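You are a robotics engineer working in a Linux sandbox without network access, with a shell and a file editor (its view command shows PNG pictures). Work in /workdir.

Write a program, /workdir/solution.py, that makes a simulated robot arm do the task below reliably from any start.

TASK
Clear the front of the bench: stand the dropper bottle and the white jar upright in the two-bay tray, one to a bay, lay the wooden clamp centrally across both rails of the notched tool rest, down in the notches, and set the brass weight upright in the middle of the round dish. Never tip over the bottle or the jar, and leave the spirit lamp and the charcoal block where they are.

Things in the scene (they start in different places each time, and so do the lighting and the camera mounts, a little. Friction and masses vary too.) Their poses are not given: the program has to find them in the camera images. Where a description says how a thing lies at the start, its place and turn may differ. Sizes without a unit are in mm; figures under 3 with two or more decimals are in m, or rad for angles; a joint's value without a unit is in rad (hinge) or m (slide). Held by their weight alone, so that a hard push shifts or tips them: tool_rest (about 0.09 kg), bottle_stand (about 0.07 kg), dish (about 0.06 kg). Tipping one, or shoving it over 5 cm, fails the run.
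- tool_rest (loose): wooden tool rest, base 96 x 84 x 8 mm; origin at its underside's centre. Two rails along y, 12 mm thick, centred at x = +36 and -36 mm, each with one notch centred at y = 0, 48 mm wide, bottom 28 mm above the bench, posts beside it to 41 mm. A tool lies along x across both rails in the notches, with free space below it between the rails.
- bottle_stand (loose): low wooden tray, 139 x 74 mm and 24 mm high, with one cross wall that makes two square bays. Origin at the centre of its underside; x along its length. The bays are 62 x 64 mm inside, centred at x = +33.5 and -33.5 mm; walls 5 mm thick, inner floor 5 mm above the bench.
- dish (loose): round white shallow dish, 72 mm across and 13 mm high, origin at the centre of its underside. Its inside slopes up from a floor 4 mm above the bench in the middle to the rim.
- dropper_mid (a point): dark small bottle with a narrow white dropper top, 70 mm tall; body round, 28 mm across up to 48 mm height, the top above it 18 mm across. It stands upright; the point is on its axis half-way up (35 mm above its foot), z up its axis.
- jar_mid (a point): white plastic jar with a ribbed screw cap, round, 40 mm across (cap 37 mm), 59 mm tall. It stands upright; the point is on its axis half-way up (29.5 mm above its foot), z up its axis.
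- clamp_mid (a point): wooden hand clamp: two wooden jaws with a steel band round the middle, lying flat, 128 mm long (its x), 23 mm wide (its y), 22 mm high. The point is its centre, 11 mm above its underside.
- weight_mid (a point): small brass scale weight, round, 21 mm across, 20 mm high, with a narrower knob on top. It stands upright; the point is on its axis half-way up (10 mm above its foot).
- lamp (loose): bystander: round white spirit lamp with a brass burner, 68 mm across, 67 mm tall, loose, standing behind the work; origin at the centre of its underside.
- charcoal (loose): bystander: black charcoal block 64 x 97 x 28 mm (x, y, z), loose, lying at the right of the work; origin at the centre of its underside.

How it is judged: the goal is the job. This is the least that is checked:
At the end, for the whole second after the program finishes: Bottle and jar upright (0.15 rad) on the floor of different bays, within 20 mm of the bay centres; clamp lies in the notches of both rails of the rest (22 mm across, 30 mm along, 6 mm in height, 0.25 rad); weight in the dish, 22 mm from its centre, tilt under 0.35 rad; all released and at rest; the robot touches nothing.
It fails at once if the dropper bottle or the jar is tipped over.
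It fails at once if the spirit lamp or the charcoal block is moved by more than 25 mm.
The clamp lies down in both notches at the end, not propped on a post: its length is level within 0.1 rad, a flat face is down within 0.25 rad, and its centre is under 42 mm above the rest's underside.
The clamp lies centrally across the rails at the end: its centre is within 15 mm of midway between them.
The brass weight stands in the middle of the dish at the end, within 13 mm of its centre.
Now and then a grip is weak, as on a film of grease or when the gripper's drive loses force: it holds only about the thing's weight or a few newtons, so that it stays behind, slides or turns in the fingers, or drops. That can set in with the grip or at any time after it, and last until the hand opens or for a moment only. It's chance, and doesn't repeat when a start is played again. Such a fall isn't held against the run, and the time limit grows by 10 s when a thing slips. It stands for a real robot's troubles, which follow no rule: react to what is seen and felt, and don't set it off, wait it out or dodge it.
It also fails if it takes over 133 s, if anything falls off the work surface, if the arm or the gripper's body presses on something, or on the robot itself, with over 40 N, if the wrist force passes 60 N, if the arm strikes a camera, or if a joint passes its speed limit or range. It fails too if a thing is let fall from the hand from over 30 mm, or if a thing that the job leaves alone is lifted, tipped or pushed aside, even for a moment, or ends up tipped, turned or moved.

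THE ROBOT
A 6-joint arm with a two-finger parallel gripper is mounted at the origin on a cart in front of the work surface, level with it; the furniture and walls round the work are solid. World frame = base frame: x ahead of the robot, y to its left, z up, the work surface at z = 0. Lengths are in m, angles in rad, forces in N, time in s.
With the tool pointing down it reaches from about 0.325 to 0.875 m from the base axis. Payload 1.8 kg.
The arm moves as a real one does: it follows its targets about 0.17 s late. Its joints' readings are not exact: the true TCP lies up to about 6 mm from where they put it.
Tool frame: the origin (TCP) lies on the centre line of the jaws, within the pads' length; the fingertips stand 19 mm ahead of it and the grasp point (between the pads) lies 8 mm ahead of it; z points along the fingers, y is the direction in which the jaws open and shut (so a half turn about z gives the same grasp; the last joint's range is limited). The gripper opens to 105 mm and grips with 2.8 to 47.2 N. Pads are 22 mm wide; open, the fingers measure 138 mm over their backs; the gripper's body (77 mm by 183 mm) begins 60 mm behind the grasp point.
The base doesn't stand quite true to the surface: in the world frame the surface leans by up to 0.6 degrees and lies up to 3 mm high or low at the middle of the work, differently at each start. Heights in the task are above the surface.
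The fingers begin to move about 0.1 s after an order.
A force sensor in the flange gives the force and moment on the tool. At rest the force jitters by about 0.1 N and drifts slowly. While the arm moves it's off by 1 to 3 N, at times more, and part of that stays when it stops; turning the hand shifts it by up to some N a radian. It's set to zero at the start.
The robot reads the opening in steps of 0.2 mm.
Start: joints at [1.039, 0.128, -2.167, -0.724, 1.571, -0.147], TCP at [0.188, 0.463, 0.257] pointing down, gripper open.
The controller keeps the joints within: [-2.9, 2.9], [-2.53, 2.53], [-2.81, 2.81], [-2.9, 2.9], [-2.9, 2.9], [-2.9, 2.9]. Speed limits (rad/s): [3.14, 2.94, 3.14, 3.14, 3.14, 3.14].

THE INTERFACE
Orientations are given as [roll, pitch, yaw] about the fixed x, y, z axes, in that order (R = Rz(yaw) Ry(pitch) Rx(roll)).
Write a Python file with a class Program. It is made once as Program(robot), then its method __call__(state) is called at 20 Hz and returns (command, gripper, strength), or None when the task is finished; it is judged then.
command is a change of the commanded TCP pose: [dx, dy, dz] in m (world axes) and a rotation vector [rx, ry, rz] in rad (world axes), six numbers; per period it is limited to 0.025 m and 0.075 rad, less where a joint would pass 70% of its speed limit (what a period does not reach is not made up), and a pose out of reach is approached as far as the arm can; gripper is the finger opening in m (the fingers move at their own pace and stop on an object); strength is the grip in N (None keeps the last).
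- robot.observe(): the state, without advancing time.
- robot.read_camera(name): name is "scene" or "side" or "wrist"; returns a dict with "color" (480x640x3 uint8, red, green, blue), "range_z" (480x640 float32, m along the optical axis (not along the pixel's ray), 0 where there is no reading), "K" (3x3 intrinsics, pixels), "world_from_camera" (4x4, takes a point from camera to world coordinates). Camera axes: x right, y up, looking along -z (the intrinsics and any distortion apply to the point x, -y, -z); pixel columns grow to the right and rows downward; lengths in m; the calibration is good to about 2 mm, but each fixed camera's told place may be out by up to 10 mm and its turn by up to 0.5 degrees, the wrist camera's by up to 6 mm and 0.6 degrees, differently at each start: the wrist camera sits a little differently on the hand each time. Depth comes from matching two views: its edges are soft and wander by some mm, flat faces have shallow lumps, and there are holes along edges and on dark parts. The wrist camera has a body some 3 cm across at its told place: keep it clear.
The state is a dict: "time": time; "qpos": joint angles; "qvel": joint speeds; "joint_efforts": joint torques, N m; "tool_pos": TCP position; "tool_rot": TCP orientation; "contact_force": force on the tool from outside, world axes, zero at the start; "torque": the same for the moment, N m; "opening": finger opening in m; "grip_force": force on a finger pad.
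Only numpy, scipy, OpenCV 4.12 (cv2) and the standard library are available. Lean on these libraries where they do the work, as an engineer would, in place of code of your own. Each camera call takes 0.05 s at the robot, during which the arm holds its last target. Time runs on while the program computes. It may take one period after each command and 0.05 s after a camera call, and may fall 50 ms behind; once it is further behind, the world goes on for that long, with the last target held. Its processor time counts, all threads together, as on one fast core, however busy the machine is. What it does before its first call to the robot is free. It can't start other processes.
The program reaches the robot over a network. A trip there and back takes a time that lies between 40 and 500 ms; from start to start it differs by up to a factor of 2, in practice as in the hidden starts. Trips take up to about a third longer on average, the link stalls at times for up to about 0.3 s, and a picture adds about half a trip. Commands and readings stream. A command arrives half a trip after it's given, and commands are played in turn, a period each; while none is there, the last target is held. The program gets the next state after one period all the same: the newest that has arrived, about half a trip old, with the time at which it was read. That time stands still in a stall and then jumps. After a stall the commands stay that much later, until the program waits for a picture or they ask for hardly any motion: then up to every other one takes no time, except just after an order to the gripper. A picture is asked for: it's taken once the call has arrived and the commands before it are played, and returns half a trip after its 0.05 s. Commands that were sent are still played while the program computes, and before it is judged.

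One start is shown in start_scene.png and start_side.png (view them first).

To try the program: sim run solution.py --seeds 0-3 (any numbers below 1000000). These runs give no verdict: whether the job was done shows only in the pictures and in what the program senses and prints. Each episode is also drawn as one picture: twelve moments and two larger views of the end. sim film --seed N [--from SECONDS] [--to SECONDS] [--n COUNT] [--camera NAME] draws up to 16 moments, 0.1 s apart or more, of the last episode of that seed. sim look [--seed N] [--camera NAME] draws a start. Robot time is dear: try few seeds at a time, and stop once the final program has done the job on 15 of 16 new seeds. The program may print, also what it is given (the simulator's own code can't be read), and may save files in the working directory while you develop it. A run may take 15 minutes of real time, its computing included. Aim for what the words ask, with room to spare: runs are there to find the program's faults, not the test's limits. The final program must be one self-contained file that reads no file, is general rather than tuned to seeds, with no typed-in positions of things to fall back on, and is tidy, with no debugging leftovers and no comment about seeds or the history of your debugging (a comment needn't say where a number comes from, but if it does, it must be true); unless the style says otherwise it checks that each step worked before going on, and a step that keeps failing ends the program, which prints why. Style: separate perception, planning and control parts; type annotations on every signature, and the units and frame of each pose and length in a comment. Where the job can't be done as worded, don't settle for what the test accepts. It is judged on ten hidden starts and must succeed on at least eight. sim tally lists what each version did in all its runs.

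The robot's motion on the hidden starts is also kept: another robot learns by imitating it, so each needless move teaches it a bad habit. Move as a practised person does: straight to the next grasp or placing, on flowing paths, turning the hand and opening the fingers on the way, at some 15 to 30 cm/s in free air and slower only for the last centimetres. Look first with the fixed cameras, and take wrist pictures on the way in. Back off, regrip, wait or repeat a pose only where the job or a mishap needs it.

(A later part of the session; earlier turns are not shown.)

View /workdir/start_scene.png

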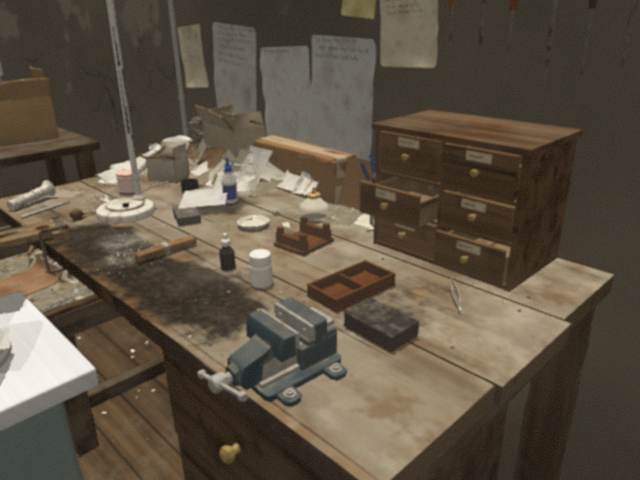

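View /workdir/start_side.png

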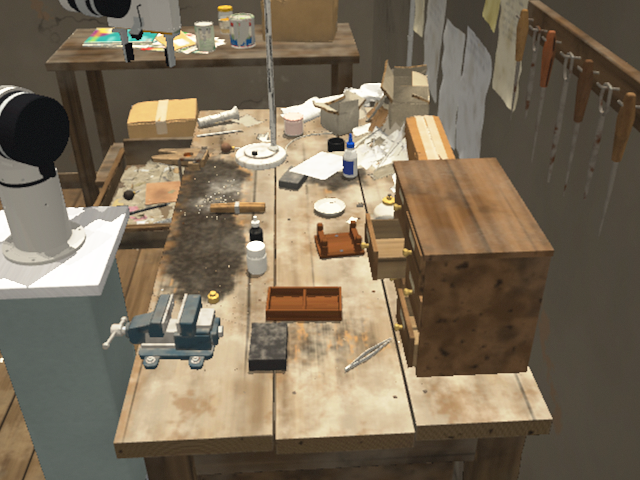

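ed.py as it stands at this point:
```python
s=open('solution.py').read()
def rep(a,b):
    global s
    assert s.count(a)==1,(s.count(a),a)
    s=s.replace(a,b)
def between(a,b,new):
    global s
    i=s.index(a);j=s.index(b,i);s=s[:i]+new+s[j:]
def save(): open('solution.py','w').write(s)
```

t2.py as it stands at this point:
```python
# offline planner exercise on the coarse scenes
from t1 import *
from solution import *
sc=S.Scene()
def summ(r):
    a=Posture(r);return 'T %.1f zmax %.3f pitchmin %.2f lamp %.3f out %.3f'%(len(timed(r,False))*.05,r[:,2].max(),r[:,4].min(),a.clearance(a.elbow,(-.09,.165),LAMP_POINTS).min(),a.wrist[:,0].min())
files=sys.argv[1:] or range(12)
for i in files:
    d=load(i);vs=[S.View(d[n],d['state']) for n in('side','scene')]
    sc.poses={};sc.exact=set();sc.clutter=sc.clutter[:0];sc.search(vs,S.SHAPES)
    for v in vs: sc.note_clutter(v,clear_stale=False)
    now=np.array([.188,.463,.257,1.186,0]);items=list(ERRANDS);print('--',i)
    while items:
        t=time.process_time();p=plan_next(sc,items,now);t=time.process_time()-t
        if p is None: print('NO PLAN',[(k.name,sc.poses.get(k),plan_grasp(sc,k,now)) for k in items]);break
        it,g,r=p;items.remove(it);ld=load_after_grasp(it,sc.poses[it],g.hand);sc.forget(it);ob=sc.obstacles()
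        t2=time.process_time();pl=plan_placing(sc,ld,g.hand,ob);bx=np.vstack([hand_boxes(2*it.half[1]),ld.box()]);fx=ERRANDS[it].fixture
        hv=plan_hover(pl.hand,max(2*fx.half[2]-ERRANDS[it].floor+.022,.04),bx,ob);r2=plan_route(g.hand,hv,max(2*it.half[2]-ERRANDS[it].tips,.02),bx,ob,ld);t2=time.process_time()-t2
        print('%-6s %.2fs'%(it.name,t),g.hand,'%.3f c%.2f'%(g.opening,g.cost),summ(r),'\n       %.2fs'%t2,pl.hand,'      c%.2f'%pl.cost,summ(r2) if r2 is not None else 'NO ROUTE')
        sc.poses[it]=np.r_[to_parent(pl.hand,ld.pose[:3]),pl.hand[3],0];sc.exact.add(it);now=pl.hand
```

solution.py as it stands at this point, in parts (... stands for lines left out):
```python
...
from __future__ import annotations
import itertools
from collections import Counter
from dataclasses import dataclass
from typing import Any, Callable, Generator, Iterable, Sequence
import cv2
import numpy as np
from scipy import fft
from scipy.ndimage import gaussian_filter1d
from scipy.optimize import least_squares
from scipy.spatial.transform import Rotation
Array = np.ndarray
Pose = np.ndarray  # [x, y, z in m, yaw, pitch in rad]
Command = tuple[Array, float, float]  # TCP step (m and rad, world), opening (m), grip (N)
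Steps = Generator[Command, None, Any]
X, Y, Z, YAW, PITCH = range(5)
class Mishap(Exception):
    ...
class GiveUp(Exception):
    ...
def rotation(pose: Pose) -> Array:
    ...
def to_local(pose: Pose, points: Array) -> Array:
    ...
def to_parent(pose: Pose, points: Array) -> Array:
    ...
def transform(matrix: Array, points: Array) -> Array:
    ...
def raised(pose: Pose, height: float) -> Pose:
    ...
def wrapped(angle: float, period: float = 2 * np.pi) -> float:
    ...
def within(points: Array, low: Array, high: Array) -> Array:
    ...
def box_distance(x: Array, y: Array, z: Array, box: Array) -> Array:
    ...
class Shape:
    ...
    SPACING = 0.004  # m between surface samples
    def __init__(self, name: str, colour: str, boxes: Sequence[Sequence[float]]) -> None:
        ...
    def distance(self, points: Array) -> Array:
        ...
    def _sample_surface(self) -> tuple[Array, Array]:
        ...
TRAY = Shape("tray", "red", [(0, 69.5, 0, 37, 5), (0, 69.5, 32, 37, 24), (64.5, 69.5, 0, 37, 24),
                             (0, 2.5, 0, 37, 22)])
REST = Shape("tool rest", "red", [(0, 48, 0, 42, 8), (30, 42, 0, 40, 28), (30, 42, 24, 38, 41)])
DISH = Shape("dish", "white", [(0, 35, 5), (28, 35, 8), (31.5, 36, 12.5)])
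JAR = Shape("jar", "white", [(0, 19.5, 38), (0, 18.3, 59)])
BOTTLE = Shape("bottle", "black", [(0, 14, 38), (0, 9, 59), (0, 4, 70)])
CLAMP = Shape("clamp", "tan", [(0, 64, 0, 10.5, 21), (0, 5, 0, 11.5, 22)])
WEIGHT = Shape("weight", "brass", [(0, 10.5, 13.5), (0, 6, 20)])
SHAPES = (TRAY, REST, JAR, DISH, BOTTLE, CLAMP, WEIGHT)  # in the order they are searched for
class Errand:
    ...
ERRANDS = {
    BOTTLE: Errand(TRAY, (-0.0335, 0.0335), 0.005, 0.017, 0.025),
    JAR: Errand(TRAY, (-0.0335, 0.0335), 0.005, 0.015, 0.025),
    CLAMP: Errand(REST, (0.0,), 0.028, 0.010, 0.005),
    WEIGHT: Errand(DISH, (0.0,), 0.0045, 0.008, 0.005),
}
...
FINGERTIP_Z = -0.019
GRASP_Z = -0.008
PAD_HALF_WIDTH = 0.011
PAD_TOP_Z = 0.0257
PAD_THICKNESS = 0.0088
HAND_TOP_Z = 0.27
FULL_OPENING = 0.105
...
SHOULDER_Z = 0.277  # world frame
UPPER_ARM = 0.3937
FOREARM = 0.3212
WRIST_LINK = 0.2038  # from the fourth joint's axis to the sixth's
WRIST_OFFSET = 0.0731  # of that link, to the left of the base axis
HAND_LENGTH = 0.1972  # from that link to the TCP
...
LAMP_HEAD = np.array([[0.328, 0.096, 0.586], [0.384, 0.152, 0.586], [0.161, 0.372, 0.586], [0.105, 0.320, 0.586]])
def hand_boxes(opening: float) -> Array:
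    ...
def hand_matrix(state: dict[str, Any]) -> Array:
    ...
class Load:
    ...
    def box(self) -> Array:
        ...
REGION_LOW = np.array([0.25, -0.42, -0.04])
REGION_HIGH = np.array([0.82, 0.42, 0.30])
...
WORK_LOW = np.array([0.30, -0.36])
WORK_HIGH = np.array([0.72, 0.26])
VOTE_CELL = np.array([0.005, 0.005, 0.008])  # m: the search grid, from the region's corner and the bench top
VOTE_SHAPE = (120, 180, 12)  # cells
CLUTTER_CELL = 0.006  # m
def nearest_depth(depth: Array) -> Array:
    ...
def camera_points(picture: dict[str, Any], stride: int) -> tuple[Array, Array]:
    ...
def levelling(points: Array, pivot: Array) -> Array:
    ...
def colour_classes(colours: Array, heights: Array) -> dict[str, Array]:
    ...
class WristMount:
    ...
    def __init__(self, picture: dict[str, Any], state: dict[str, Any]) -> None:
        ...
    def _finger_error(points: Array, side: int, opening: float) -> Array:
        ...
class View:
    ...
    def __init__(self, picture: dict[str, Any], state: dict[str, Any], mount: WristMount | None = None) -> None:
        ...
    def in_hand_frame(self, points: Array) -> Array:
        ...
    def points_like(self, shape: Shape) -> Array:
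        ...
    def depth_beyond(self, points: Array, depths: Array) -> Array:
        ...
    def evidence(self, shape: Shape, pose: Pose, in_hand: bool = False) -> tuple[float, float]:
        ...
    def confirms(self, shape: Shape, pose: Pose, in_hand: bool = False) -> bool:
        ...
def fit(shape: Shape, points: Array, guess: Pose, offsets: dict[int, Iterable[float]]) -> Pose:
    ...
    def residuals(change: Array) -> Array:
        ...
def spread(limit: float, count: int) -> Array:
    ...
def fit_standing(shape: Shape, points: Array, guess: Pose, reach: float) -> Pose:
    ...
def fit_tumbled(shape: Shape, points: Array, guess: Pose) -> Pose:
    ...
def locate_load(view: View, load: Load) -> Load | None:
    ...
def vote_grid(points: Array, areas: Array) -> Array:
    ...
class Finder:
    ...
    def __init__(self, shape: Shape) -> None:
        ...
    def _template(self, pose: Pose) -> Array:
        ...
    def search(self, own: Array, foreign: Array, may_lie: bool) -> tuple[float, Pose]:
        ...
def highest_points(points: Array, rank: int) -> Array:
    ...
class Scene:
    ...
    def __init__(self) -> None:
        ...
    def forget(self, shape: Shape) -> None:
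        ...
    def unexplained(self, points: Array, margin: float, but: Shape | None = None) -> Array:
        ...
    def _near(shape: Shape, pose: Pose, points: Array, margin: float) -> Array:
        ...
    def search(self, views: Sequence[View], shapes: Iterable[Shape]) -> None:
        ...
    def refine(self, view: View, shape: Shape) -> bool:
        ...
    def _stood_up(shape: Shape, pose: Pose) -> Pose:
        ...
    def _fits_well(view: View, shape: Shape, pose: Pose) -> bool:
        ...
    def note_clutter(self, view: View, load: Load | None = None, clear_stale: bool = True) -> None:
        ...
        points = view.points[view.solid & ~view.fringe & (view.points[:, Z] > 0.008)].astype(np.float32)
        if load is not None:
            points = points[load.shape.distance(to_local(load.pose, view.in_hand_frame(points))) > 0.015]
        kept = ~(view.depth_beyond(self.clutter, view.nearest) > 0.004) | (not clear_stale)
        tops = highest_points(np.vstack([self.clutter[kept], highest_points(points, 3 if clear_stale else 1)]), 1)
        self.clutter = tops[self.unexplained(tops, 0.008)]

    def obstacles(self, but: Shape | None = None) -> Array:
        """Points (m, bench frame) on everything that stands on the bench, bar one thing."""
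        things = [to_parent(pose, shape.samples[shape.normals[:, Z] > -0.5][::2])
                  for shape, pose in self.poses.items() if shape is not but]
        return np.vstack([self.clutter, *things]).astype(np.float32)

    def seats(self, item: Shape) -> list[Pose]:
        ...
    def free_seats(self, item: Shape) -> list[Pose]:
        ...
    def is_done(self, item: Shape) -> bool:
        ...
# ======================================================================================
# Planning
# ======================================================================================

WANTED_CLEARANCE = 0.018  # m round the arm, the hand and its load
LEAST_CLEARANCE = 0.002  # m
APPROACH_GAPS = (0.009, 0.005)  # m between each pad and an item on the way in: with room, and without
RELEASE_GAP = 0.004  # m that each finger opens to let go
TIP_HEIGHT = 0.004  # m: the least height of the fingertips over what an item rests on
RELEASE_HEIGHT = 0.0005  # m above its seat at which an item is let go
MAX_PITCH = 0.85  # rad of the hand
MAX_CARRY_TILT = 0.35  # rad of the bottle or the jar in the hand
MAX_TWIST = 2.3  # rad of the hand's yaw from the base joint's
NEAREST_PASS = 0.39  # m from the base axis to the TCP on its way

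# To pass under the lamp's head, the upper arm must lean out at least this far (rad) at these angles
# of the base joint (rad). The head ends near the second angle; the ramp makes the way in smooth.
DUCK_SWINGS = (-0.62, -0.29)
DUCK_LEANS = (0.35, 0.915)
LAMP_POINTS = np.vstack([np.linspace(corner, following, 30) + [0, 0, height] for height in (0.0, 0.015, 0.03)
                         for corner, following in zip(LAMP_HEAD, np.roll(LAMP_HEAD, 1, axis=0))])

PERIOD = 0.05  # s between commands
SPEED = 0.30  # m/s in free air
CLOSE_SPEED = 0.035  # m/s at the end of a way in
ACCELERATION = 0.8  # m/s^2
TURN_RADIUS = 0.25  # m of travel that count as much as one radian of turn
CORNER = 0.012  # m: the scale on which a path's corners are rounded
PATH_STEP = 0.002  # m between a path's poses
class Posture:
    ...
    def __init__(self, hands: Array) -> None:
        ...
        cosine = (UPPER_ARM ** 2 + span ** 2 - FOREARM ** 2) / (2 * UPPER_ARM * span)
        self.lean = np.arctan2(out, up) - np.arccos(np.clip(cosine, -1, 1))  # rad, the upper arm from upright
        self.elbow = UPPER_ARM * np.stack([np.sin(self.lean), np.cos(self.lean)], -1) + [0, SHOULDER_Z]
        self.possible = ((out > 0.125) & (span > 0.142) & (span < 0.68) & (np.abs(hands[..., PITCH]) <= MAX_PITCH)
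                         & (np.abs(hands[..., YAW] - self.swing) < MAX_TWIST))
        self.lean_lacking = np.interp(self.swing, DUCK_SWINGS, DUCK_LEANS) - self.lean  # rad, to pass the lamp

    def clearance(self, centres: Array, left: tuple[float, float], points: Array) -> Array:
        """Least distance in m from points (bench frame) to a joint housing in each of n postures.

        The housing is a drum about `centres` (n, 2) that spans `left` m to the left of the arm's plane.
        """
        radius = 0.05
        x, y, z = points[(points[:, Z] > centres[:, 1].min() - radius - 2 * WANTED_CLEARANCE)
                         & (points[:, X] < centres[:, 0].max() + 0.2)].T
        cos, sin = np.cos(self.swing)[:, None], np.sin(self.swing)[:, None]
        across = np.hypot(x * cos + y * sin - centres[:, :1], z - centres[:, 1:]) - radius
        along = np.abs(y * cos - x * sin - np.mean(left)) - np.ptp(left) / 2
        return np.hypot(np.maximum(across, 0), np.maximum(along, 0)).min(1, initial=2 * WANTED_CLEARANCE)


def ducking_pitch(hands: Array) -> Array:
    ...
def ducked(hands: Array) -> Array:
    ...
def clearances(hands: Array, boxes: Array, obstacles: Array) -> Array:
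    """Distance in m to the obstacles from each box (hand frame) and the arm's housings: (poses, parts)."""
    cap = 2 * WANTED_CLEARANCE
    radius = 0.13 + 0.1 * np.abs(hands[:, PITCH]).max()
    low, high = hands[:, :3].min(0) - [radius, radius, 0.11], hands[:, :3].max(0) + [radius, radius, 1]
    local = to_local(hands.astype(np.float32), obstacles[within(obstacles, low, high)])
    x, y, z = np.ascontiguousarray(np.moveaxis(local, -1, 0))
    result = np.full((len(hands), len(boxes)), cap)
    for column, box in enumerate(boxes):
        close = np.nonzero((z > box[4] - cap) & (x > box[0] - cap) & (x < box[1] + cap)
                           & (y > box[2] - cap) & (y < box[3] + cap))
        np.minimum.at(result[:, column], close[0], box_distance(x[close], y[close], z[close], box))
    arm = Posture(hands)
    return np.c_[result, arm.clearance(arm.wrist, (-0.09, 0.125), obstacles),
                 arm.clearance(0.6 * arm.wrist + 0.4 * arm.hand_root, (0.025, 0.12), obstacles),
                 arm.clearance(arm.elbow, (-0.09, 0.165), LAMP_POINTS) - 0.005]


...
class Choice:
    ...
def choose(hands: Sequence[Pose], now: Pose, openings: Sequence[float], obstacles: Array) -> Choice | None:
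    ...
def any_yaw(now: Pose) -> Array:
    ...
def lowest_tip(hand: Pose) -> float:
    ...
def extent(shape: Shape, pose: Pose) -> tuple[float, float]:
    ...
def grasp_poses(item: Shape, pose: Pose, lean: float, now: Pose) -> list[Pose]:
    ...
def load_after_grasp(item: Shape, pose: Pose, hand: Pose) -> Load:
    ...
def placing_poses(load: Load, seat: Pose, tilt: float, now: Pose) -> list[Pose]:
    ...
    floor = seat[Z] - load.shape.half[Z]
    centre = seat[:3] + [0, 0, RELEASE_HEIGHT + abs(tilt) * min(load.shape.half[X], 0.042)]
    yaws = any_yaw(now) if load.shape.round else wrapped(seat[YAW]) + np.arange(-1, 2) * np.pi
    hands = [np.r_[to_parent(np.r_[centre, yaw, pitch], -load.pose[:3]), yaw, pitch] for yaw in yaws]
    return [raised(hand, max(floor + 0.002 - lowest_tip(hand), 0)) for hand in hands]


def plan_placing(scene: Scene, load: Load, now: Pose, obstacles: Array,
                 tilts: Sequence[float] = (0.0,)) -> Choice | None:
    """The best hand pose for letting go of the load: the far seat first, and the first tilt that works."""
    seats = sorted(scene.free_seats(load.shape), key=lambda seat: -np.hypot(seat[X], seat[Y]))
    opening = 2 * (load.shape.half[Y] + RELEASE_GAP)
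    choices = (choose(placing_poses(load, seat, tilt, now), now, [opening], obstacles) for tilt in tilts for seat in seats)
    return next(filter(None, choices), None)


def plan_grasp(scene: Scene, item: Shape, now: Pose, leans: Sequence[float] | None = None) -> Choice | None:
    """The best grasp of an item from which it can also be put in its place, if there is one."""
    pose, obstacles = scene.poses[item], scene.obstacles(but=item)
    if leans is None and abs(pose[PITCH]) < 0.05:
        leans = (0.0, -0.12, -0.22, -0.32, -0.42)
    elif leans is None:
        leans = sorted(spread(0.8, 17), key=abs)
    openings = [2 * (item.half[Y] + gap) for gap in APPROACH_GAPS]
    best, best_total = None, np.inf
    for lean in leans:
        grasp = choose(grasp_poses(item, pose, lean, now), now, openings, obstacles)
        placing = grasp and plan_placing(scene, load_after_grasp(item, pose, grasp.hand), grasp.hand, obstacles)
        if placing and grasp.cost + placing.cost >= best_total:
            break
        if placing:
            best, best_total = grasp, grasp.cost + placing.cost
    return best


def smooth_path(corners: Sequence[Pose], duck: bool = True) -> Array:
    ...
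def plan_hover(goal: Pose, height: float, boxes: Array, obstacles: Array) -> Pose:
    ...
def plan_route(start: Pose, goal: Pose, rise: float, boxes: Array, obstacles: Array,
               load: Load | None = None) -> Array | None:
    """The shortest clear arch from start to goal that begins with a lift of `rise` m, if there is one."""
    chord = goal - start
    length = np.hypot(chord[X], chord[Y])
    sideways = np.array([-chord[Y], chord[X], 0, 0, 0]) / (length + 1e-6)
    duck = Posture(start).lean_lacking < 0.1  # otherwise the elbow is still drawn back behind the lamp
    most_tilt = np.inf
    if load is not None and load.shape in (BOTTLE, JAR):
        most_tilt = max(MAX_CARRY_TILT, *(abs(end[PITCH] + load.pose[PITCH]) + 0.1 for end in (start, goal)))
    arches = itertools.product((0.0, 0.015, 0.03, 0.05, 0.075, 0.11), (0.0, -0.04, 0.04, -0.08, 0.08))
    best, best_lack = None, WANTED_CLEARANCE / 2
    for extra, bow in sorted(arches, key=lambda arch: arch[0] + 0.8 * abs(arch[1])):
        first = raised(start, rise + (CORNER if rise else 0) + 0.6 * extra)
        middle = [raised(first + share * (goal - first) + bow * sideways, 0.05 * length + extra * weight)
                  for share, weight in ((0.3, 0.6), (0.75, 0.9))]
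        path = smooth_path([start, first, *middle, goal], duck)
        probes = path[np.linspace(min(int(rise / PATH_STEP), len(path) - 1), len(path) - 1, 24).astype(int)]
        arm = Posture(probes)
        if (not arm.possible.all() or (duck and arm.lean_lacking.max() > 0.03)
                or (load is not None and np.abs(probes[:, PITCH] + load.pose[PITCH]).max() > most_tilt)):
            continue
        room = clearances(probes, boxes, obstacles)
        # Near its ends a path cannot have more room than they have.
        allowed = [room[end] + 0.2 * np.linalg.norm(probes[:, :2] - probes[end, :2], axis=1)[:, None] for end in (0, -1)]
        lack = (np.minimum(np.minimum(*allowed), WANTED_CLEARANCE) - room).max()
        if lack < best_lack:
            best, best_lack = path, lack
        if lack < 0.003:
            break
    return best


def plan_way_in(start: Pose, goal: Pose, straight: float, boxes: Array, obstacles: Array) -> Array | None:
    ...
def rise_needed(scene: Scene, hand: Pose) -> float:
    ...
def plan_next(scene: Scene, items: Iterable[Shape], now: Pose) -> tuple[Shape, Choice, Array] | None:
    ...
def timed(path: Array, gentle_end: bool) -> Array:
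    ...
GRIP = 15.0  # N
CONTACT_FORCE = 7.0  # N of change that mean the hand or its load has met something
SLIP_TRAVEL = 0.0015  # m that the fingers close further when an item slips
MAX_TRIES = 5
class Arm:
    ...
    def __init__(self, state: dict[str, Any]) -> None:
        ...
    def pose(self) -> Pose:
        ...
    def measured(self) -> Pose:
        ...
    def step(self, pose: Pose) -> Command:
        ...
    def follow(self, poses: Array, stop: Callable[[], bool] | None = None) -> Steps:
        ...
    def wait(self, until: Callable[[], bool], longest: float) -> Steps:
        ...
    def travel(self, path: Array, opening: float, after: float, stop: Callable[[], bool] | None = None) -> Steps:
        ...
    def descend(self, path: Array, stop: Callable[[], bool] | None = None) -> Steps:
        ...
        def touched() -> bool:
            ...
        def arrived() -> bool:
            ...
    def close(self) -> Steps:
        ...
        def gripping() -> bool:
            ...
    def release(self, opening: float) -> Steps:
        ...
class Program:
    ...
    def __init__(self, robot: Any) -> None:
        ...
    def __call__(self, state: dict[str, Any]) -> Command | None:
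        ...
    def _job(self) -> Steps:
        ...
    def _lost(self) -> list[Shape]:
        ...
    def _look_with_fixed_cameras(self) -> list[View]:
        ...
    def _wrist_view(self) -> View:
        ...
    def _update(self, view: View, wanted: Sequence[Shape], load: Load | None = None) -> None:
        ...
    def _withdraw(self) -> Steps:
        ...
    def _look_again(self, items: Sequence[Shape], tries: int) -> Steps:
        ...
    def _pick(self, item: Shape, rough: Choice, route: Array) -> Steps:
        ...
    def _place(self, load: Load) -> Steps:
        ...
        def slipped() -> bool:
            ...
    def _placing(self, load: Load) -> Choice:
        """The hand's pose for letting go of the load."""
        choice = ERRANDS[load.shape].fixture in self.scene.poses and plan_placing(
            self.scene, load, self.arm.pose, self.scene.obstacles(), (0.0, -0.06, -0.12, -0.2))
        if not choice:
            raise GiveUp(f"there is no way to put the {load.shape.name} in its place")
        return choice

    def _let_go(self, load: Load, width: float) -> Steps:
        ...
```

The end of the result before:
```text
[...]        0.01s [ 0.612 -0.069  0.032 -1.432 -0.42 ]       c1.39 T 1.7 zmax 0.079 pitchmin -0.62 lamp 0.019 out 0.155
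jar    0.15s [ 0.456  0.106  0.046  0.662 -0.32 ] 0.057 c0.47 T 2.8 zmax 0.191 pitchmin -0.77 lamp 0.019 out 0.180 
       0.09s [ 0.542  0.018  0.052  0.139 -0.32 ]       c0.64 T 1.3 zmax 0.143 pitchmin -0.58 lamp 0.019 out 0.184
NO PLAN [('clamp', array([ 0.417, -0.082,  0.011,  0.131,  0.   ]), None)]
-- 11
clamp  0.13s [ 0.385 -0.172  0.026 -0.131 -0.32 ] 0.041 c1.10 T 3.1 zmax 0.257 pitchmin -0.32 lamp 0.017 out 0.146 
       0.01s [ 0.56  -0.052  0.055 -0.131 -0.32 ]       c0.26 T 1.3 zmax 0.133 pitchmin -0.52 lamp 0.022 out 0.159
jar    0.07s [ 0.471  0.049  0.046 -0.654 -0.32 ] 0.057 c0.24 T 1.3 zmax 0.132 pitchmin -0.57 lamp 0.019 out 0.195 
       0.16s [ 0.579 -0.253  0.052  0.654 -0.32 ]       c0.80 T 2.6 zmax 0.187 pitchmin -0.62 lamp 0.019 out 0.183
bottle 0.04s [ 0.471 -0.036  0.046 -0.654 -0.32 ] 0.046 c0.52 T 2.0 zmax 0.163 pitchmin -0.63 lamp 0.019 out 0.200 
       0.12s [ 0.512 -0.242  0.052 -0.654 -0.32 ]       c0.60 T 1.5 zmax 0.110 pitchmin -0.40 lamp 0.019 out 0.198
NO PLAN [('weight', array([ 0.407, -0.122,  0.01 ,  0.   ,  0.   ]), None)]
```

```bash
cd /workdir; cat > p7.py <<'E'
from ed import *
rep('''    def obstacles(self, but: Shape | None = None) -> Array:
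        """Points (m, bench frame) on everything that stands on the bench, bar one thing."""''','''    def obstacles(self, *but: Shape) -> Array:
        """Points (m, bench frame) on everything that stands on the bench, bar the things named."""''')
rep("for shape, pose in self.poses.items() if shape is not but]","for shape, pose in self.poses.items() if shape not in but]")
rep('''arm.hand_root, (0.025, 0.12), obstacles),
                 arm.clearance(arm.elbow, (-0.09, 0.165), LAMP_POINTS) - 0.005]''','''arm.hand_root, (0.025, 0.12), obstacles)]''')
rep('''    def clearance(self, centres''','''    def clears_lamp(self) -> Array:
        """Whether the elbow keeps clear of the lamp's head, for each of n postures."""
        return self.clearance(self.elbow, (-0.09, 0.165), LAMP_POINTS) > 0.014

    def clearance(self, centres''')
rep("(duck and arm.lean_lacking.max() > 0.03)","not arm.clears_lamp().all()")
rep('''def plan_placing(scene: Scene, load: Load, now: Pose, obstacles: Array,
                 tilts: Sequence[float] = (0.0,)) -> Choice | None:''','''def plan_placing(scene: Scene, load: Load, now: Pose, tilts: Sequence[float] = (0.0,)) -> Choice | None:''')
rep('''    opening = 2 * (load.shape.half[Y] + RELEASE_GAP)
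    choices''','''    opening = 2 * (load.shape.half[Y] + RELEASE_GAP)
    obstacles = scene.obstacles(load.shape, ERRANDS[load.shape].fixture)  # the grasp leaves room for the fixture
    choices''')
rep("scene.obstacles(but=item)","scene.obstacles(item)")
rep("grasp.hand), grasp.hand, obstacles)","grasp.hand), grasp.hand)")
rep("self.arm.pose, self.scene.obstacles(), (0.0","self.arm.pose, (0.0")
rep("RELEASE_GAP = 0.004","RELEASE_GAP = 0.0035")
rep("DUCK_SWINGS = (-0.62, -0.29)\nDUCK_LEANS = (0.35, 0.915)","DUCK_SWINGS = (-0.55, -0.28)\nDUCK_LEANS = (0.35, 0.915)")
save()
E
python3 p7.py; sed -i 's/g.hand,ob);bx/g.hand);bx/' t2.py; export OMP_NUM_THREADS=1 OPENBLAS_NUM_THREADS=1; python3 t2.py
```

```text
-- 0
weight 0.06s [ 0.421 -0.019  0.026  0.924 -0.22 ] 0.039 c0.59 T 2.5 zmax 0.263 pitchmin -0.27 lamp 0.013 out 0.149 
       0.01s [ 0.586 -0.043  0.031  0.139 -0.22 ]       c0.21 T 1.4 zmax 0.075 pitchmin -0.36 lamp 0.021 out 0.189
jar    0.05s [ 0.425 -0.238  0.046  0.139 -0.32 ] 0.057 c0.28 T 1.5 zmax 0.105 pitchmin -0.32 lamp 0.022 out 0.233 
       0.01s [ 0.598  0.122  0.052  0.139 -0.32 ]       c0.44 T 2.1 zmax 0.128 pitchmin -0.53 lamp 0.019 out 0.229
bottle 0.03s [ 0.391 -0.151  0.046 -0.908 -0.32 ] 0.046 c0.42 T 2.1 zmax 0.128 pitchmin -0.50 lamp 0.019 out 0.165 
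       0.01s [ 0.532  0.113  0.052 -0.123 -0.32 ]       c0.35 T 2.0 zmax 0.130 pitchmin -0.49 lamp 0.019 out 0.164
clamp  0.01s [ 0.46   0.038  0.026 -0.131 -0.32 ] 0.033 c0.80 T 1.2 zmax 0.113 pitchmin -0.47 lamp 0.019 out 0.201 
       0.01s [ 0.59  -0.202  0.055 -0.131 -0.32 ]       c0.30 T 1.5 zmax 0.145 pitchmin -0.41 lamp 0.020 out 0.201
-- 1
weight 0.06s [ 0.485 -0.063  0.026  0.401 -0.32 ] 0.039 c0.65 T 2.7 zmax 0.264 pitchmin -0.32 lamp 0.013 out 0.137 
       0.01s [ 0.65  -0.067  0.031 -0.123 -0.32 ]       c0.21 T 1.2 zmax 0.076 pitchmin -0.34 lamp 0.024 out 0.233
bottle 0.04s [ 0.466  0.023  0.046 -0.123 -0.22 ] 0.046 c0.23 T 1.2 zmax 0.113 pitchmin -0.43 lamp 0.019 out 0.197 
       0.01s [ 0.589 -0.252  0.051 -0.123 -0.22 ]       c0.32 T 1.8 zmax 0.114 pitchmin -0.42 lamp 0.019 out 0.204
jar    0.02s [ 0.417 -0.242  0.044 -0.647  0.   ] 0.057 c0.22 T 1.4 zmax 0.119 pitchmin -0.22 lamp 0.036 out 0.273 
       0.01s [ 0.524 -0.252  0.05  -0.385  0.   ]       c0.11 T 1.0 zmax 0.096 pitchmin 0.00 lamp 0.036 out 0.273
clamp  0.01s [ 0.455 -0.163  0.026  0.393 -0.32 ] 0.041 c0.25 T 1.4 zmax 0.102 pitchmin -0.32 lamp 0.036 out 0.233 
       0.02s [ 0.635  0.102  0.055  0.131 -0.32 ]       c0.36 T 1.9 zmax 0.153 pitchmin -0.63 lamp 0.019 out 0.233
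-- 2
weight 0.07s [ 0.452 -0.159  0.026  1.186 -0.22 ] 0.039 c0.74 T 2.8 zmax 0.257 pitchmin -0.22 lamp 0.036 out 0.163 
       0.01s [ 0.591 -0.203  0.031  0.401 -0.22 ]       c0.20 T 1.3 zmax 0.074 pitchmin -0.22 lamp 0.036 out 0.270
bottle 0.03s [ 0.451 -0.012  0.046 -0.385 -0.22 ] 0.046 c0.28 T 1.6 zmax 0.113 pitchmin -0.40 lamp 0.019 out 0.186 
       0.01s [ 0.669  0.024  0.051 -0.385 -0.22 ]       c0.24 T 1.5 zmax 0.110 pitchmin -0.47 lamp 0.019 out 0.195
jar    0.02s [ 0.44   0.104  0.046 -0.647 -0.32 ] 0.057 c0.30 T 1.6 zmax 0.124 pitchmin -0.55 lamp 0.019 out 0.201 
       0.01s [ 0.602  0.033  0.052 -0.385 -0.32 ]       c0.22 T 1.4 zmax 0.117 pitchmin -0.53 lamp 0.019 out 0.205
NO PLAN [('clamp', array([ 0.407, -0.227,  0.011,  2.749,  0.   ]), None)]
-- 3
jar    0.05s [ 0.451 -0.064  0.046  0.924 -0.22 ] 0.057 c0.65 T 2.5 zmax 0.257 pitchmin -0.29 lamp 0.036 out 0.150 
       0.01s [ 0.594 -0.217  0.051  0.139 -0.22 ]       c0.25 T 1.6 zmax 0.103 pitchmin -0.24 lamp 0.036 out 0.227
clamp  0.03s [ 0.46  -0.128  0.026  0.262 -0.32 ] 0.041 c0.21 T 1.2 zmax 0.105 pitchmin -0.32 lamp 0.036 out 0.221 
       0.01s [ 0.615  0.092  0.055  0.    -0.32 ]       c0.31 T 1.6 zmax 0.136 pitchmin -0.56 lamp 0.019 out 0.220
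weight 0.02s [ 0.451  0.044  0.026 -0.785 -0.22 ] 0.039 c0.29 T 1.4 zmax 0.095 pitchmin -0.42 lamp 0.019 out 0.209 
       0.01s [ 0.566 -0.052  0.031 -0.262 -0.22 ]       c0.18 T 1.2 zmax 0.089 pitchmin -0.38 lamp 0.019 out 0.216
bottle 0.01s [ 0.378 -0.192  0.044  0.524  0.   ] 0.046 c0.31 T 1.7 zmax 0.111 pitchmin -0.32 lamp 0.020 out 0.214 
       0.01s [ 0.529 -0.208  0.05   0.262  0.   ]       c0.16 T 1.2 zmax 0.105 pitchmin 0.00 lamp 0.036 out 0.214
-- 4
bottle 0.08s [ 0.455 -0.118  0.046  0.401 -0.32 ] 0.046 c0.71 T 2.8 zmax 0.257 pitchmin -0.32 lamp 0.036 out 0.139 
       0.01s [ 0.648 -0.081  0.052 -0.385 -0.32 ]       c0.27 T 1.6 zmax 0.120 pitchmin -0.48 lamp 0.020 out 0.216
weight 0.03s [ 0.481  0.048  0.026 -0.385 -0.22 ] 0.039 c0.23 T 1.5 zmax 0.116 pitchmin -0.48 lamp 0.019 out 0.230 
       0.01s [ 0.626  0.043  0.031 -0.385 -0.22 ]       c0.17 T 1.0 zmax 0.074 pitchmin -0.34 lamp 0.019 out 0.240
jar    0.02s [ 0.415  0.113  0.046 -0.123 -0.32 ] 0.057 c0.26 T 1.4 zmax 0.104 pitchmin -0.40 lamp 0.019 out 0.172 
       0.01s [ 0.582 -0.073  0.052  0.139 -0.32 ]       c0.29 T 1.5 zmax 0.105 pitchmin -0.44 lamp 0.019 out 0.172
clamp  0.01s [ 0.393 -0.177  0.024  0.     0.   ] 0.041 c0.22 T 1.5 zmax 0.107 pitchmin -0.38 lamp 0.025 out 0.221 
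       0.01s [ 0.568 -0.197  0.053 -0.131  0.   ]       c0.18 T 1.2 zmax 0.092 pitchmin 0.00 lamp 0.036 out 0.221
-- 5
jar    0.07s [ 0.465 -0.053  0.046  0.401 -0.32 ] 0.057 c0.63 T 2.6 zmax 0.265 pitchmin -0.32 lamp 0.016 out 0.142 
       0.01s [ 0.613  0.098  0.052  0.139 -0.32 ]       c0.25 T 1.5 zmax 0.119 pitchmin -0.51 lamp 0.019 out 0.210
weight 0.04s [ 0.402  0.112  0.025  0.139 -0.12 ] 0.039 c0.22 T 1.5 zmax 0.107 pitchmin -0.45 lamp 0.019 out 0.172 
       0.01s [ 0.547 -0.228  0.03   0.139 -0.12 ]       c0.38 T 1.8 zmax 0.085 pitchmin -0.29 lamp 0.019 out 0.181
bottle 0.03s [ 0.431 -0.209  0.046  0.662 -0.32 ] 0.046 c0.19 T 1.2 zmax 0.113 pitchmin -0.32 lamp 0.036 out 0.245 
       0.01s [ 0.547  0.107  0.052  0.139 -0.32 ]       c0.38 T 1.9 zmax 0.117 pitchmin -0.47 lamp 0.019 out 0.225
clamp  0.02s [ 0.459 -0.133  0.027  0.131 -0.42 ] 0.041 c0.67 T 1.6 zmax 0.117 pitchmin -0.48 lamp 0.019 out 0.207 
       0.02s [ 0.594 -0.022  0.055 -0.131 -0.42 ]       c0.23 T 1.4 zmax 0.145 pitchmin -0.58 lamp 0.019 out 0.206
-- 6
bottle 0.05s [ 0.42  -0.078  0.046  0.401 -0.32 ] 0.046 c0.64 T 2.6 zmax 0.257 pitchmin -0.32 lamp 0.027 out 0.148 
       0.01s [ 0.658 -0.037  0.052 -0.123 -0.32 ]       c0.28 T 1.6 zmax 0.112 pitchmin -0.47 lamp 0.019 out 0.171
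weight 0.04s [ 0.462 -0.153  0.025  0.139 -0.12 ] 0.039 c0.25 T 1.7 zmax 0.116 pitchmin -0.48 lamp 0.019 out 0.256 
       0.01s [ 0.652  0.122  0.03   0.139 -0.12 ]       c0.35 T 1.8 zmax 0.083 pitchmin -0.36 lamp 0.019 out 0.256
jar    0.03s [ 0.39  -0.183  0.046  0.139 -0.32 ] 0.057 c0.44 T 2.0 zmax 0.112 pitchmin -0.43 lamp 0.019 out 0.174 
       0.01s [ 0.592 -0.028  0.052  0.139 -0.32 ]       c0.30 T 1.6 zmax 0.121 pitchmin -0.46 lamp 0.020 out 0.174
NO PLAN [('clamp', array([0.478, 0.133, 0.011, 0.   , 0.   ]), None)]
-- 7
jar    0.07s [ 0.445 -0.078  0.046  0.139 -0.32 ] 0.057 c0.65 T 2.8 zmax 0.274 pitchmin -0.32 lamp 0.022 out 0.134 
       0.01s [ 0.623  0.107  0.052  0.139 -0.32 ]       c0.29 T 1.5 zmax 0.106 pitchmin -0.45 lamp 0.019 out 0.190
bottle 0.03s [ 0.456  0.081  0.046  0.662 -0.32 ] 0.046 c0.25 T 1.4 zmax 0.119 pitchmin -0.51 lamp 0.019 out 0.187 
       0.01s [ 0.557  0.097  0.052  0.401 -0.32 ]       c0.15 T 1.1 zmax 0.105 pitchmin -0.45 lamp 0.019 out 0.197
weight 0.02s [ 0.406 -0.128  0.026  0.401 -0.22 ] 0.039 c0.29 T 1.8 zmax 0.118 pitchmin -0.51 lamp 0.019 out 0.185 
       0.01s [ 0.556 -0.083  0.031  0.401 -0.22 ]       c0.18 T 1.1 zmax 0.075 pitchmin -0.22 lamp 0.032 out 0.185
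clamp  0.01s [ 0.441  0.038  0.026 -0.393 -0.22 ] 0.041 c0.48 T 1.4 zmax 0.081 pitchmin -0.33 lamp 0.019 out 0.194 
       0.04s [ 0.576 -0.242  0.054 -0.131 -0.22 ]       c0.34 T 2.0 zmax 0.151 pitchmin -0.50 lamp 0.019 out 0.191
-- 8
jar    0.06s [ 0.447 -0.035  0.046  1.186 -0.32 ] 0.057 c0.64 T 2.4 zmax 0.257 pitchmin -0.45 lamp 0.036 out 0.141 
       0.01s [ 0.658  0.081  0.052  0.401 -0.32 ]       c0.29 T 1.7 zmax 0.105 pitchmin -0.61 lamp 0.019 out 0.222
bottle 0.04s [ 0.431  0.044  0.046 -0.908 -0.32 ] 0.046 c0.38 T 2.0 zmax 0.123 pitchmin -0.55 lamp 0.019 out 0.187 
       0.01s [ 0.592  0.074  0.052 -0.385 -0.32 ]       c0.22 T 1.4 zmax 0.108 pitchmin -0.52 lamp 0.019 out 0.192
clamp  0.03s [ 0.427 -0.107  0.024  0.262  0.   ] 0.041 c0.55 T 1.9 zmax 0.117 pitchmin -0.50 lamp 0.019 out 0.217 
       0.00s [ 0.478 -0.217  0.053  0.131  0.   ]       c0.12 T 1.0 zmax 0.092 pitchmin 0.00 lamp 0.036 out 0.231
weight 0.02s [ 0.381 -0.229  0.026  0.654 -0.22 ] 0.039 c0.40 T 1.2 zmax 0.104 pitchmin -0.22 lamp 0.036 out 0.220 
       0.04s [ 0.631 -0.042  0.031 -0.393 -0.22 ]       c0.35 T 2.2 zmax 0.135 pitchmin -0.49 lamp 0.019 out 0.220
-- 9
bottle 0.05s [ 0.417 -0.073  0.045  0.401 -0.12 ] 0.046 c0.61 T 2.6 zmax 0.257 pitchmin -0.20 lamp 0.036 out 0.149 
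       0.01s [ 0.545 -0.203  0.051  0.401 -0.12 ]       c0.19 T 1.3 zmax 0.107 pitchmin -0.16 lamp 0.036 out 0.192
jar    0.03s [ 0.383 -0.207  0.044  0.139  0.   ] 0.057 c0.21 T 1.3 zmax 0.118 pitchmin -0.12 lamp 0.036 out 0.225 
       0.01s [ 0.479 -0.202  0.05   0.139  0.   ]       c0.10 T 1.0 zmax 0.095 pitchmin 0.00 lamp 0.036 out 0.225
clamp  0.02s [ 0.47   0.018  0.026 -0.131 -0.32 ] 0.041 c0.26 T 1.5 zmax 0.106 pitchmin -0.33 lamp 0.021 out 0.209 
       0.01s [ 0.56  -0.088  0.055  0.131 -0.32 ]       c0.18 T 1.2 zmax 0.135 pitchmin -0.51 lamp 0.019 out 0.209
weight 0.01s [ 0.456  0.102  0.026  0.131 -0.22 ] 0.039 c0.24 T 1.4 zmax 0.097 pitchmin -0.41 lamp 0.019 out 0.212 
       0.01s [ 0.606  0.062  0.031  0.131 -0.22 ]       c0.18 T 1.1 zmax 0.075 pitchmin -0.33 lamp 0.019 out 0.219
-- 10
bottle 0.08s [ 0.445 -0.143  0.046  0.401 -0.32 ] 0.046 c0.71 T 2.8 zmax 0.257 pitchmin -0.32 lamp 0.036 out 0.139 
       0.01s [ 0.608  0.027  0.052  0.139 -0.32 ]       c0.28 T 1.5 zmax 0.111 pitchmin -0.48 lamp 0.019 out 0.216
weight 0.04s [ 0.42   0.032  0.026  0.139 -0.32 ] 0.039 c0.22 T 1.4 zmax 0.116 pitchmin -0.49 lamp 0.019 out 0.158 
       0.01s [ 0.61  -0.073  0.031  0.139 -0.32 ]       c0.25 T 1.2 zmax 0.078 pitchmin -0.36 lamp 0.021 out 0.158
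jar    0.02s [ 0.456  0.106  0.046  0.662 -0.32 ] 0.057 c0.35 T 1.5 zmax 0.105 pitchmin -0.46 lamp 0.019 out 0.197 
       0.01s [ 0.542  0.018  0.052  0.139 -0.32 ]       c0.17 T 1.2 zmax 0.114 pitchmin -0.47 lamp 0.019 out 0.201
NO PLAN [('clamp', array([ 0.417, -0.082,  0.011,  0.131,  0.   ]), None)]
-- 11
weight 0.08s [ 0.407 -0.124  0.026  1.186 -0.22 ] 0.039 c0.69 T 2.7 zmax 0.257 pitchmin -0.22 lamp 0.036 out 0.162 
       0.04s [ 0.576  0.132  0.031  0.401 -0.22 ]       c0.34 T 2.1 zmax 0.134 pitchmin -0.65 lamp 0.019 out 0.214
jar    0.04s [ 0.471  0.046  0.046  0.662 -0.32 ] 0.057 c0.27 T 1.1 zmax 0.102 pitchmin -0.46 lamp 0.019 out 0.200 
       0.02s [ 0.578 -0.253  0.052  0.401 -0.32 ]       c0.35 T 1.9 zmax 0.140 pitchmin -0.53 lamp 0.019 out 0.199
bottle 0.03s [ 0.47  -0.036  0.046 -0.647 -0.32 ] 0.046 c0.35 T 1.8 zmax 0.123 pitchmin -0.45 lamp 0.019 out 0.208 
       0.01s [ 0.512 -0.242  0.052 -0.385 -0.32 ]       c0.25 T 1.5 zmax 0.110 pitchmin -0.41 lamp 0.019 out 0.213
clamp  0.01s [ 0.385 -0.172  0.026 -0.131 -0.32 ] 0.041 c0.23 T 1.2 zmax 0.115 pitchmin -0.32 lamp 0.036 out 0.159 
       0.01s [ 0.56  -0.052  0.055 -0.131 -0.32 ]       c0.25 T 1.3 zmax 0.125 pitchmin -0.51 lamp 0.022 out 0.159
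```

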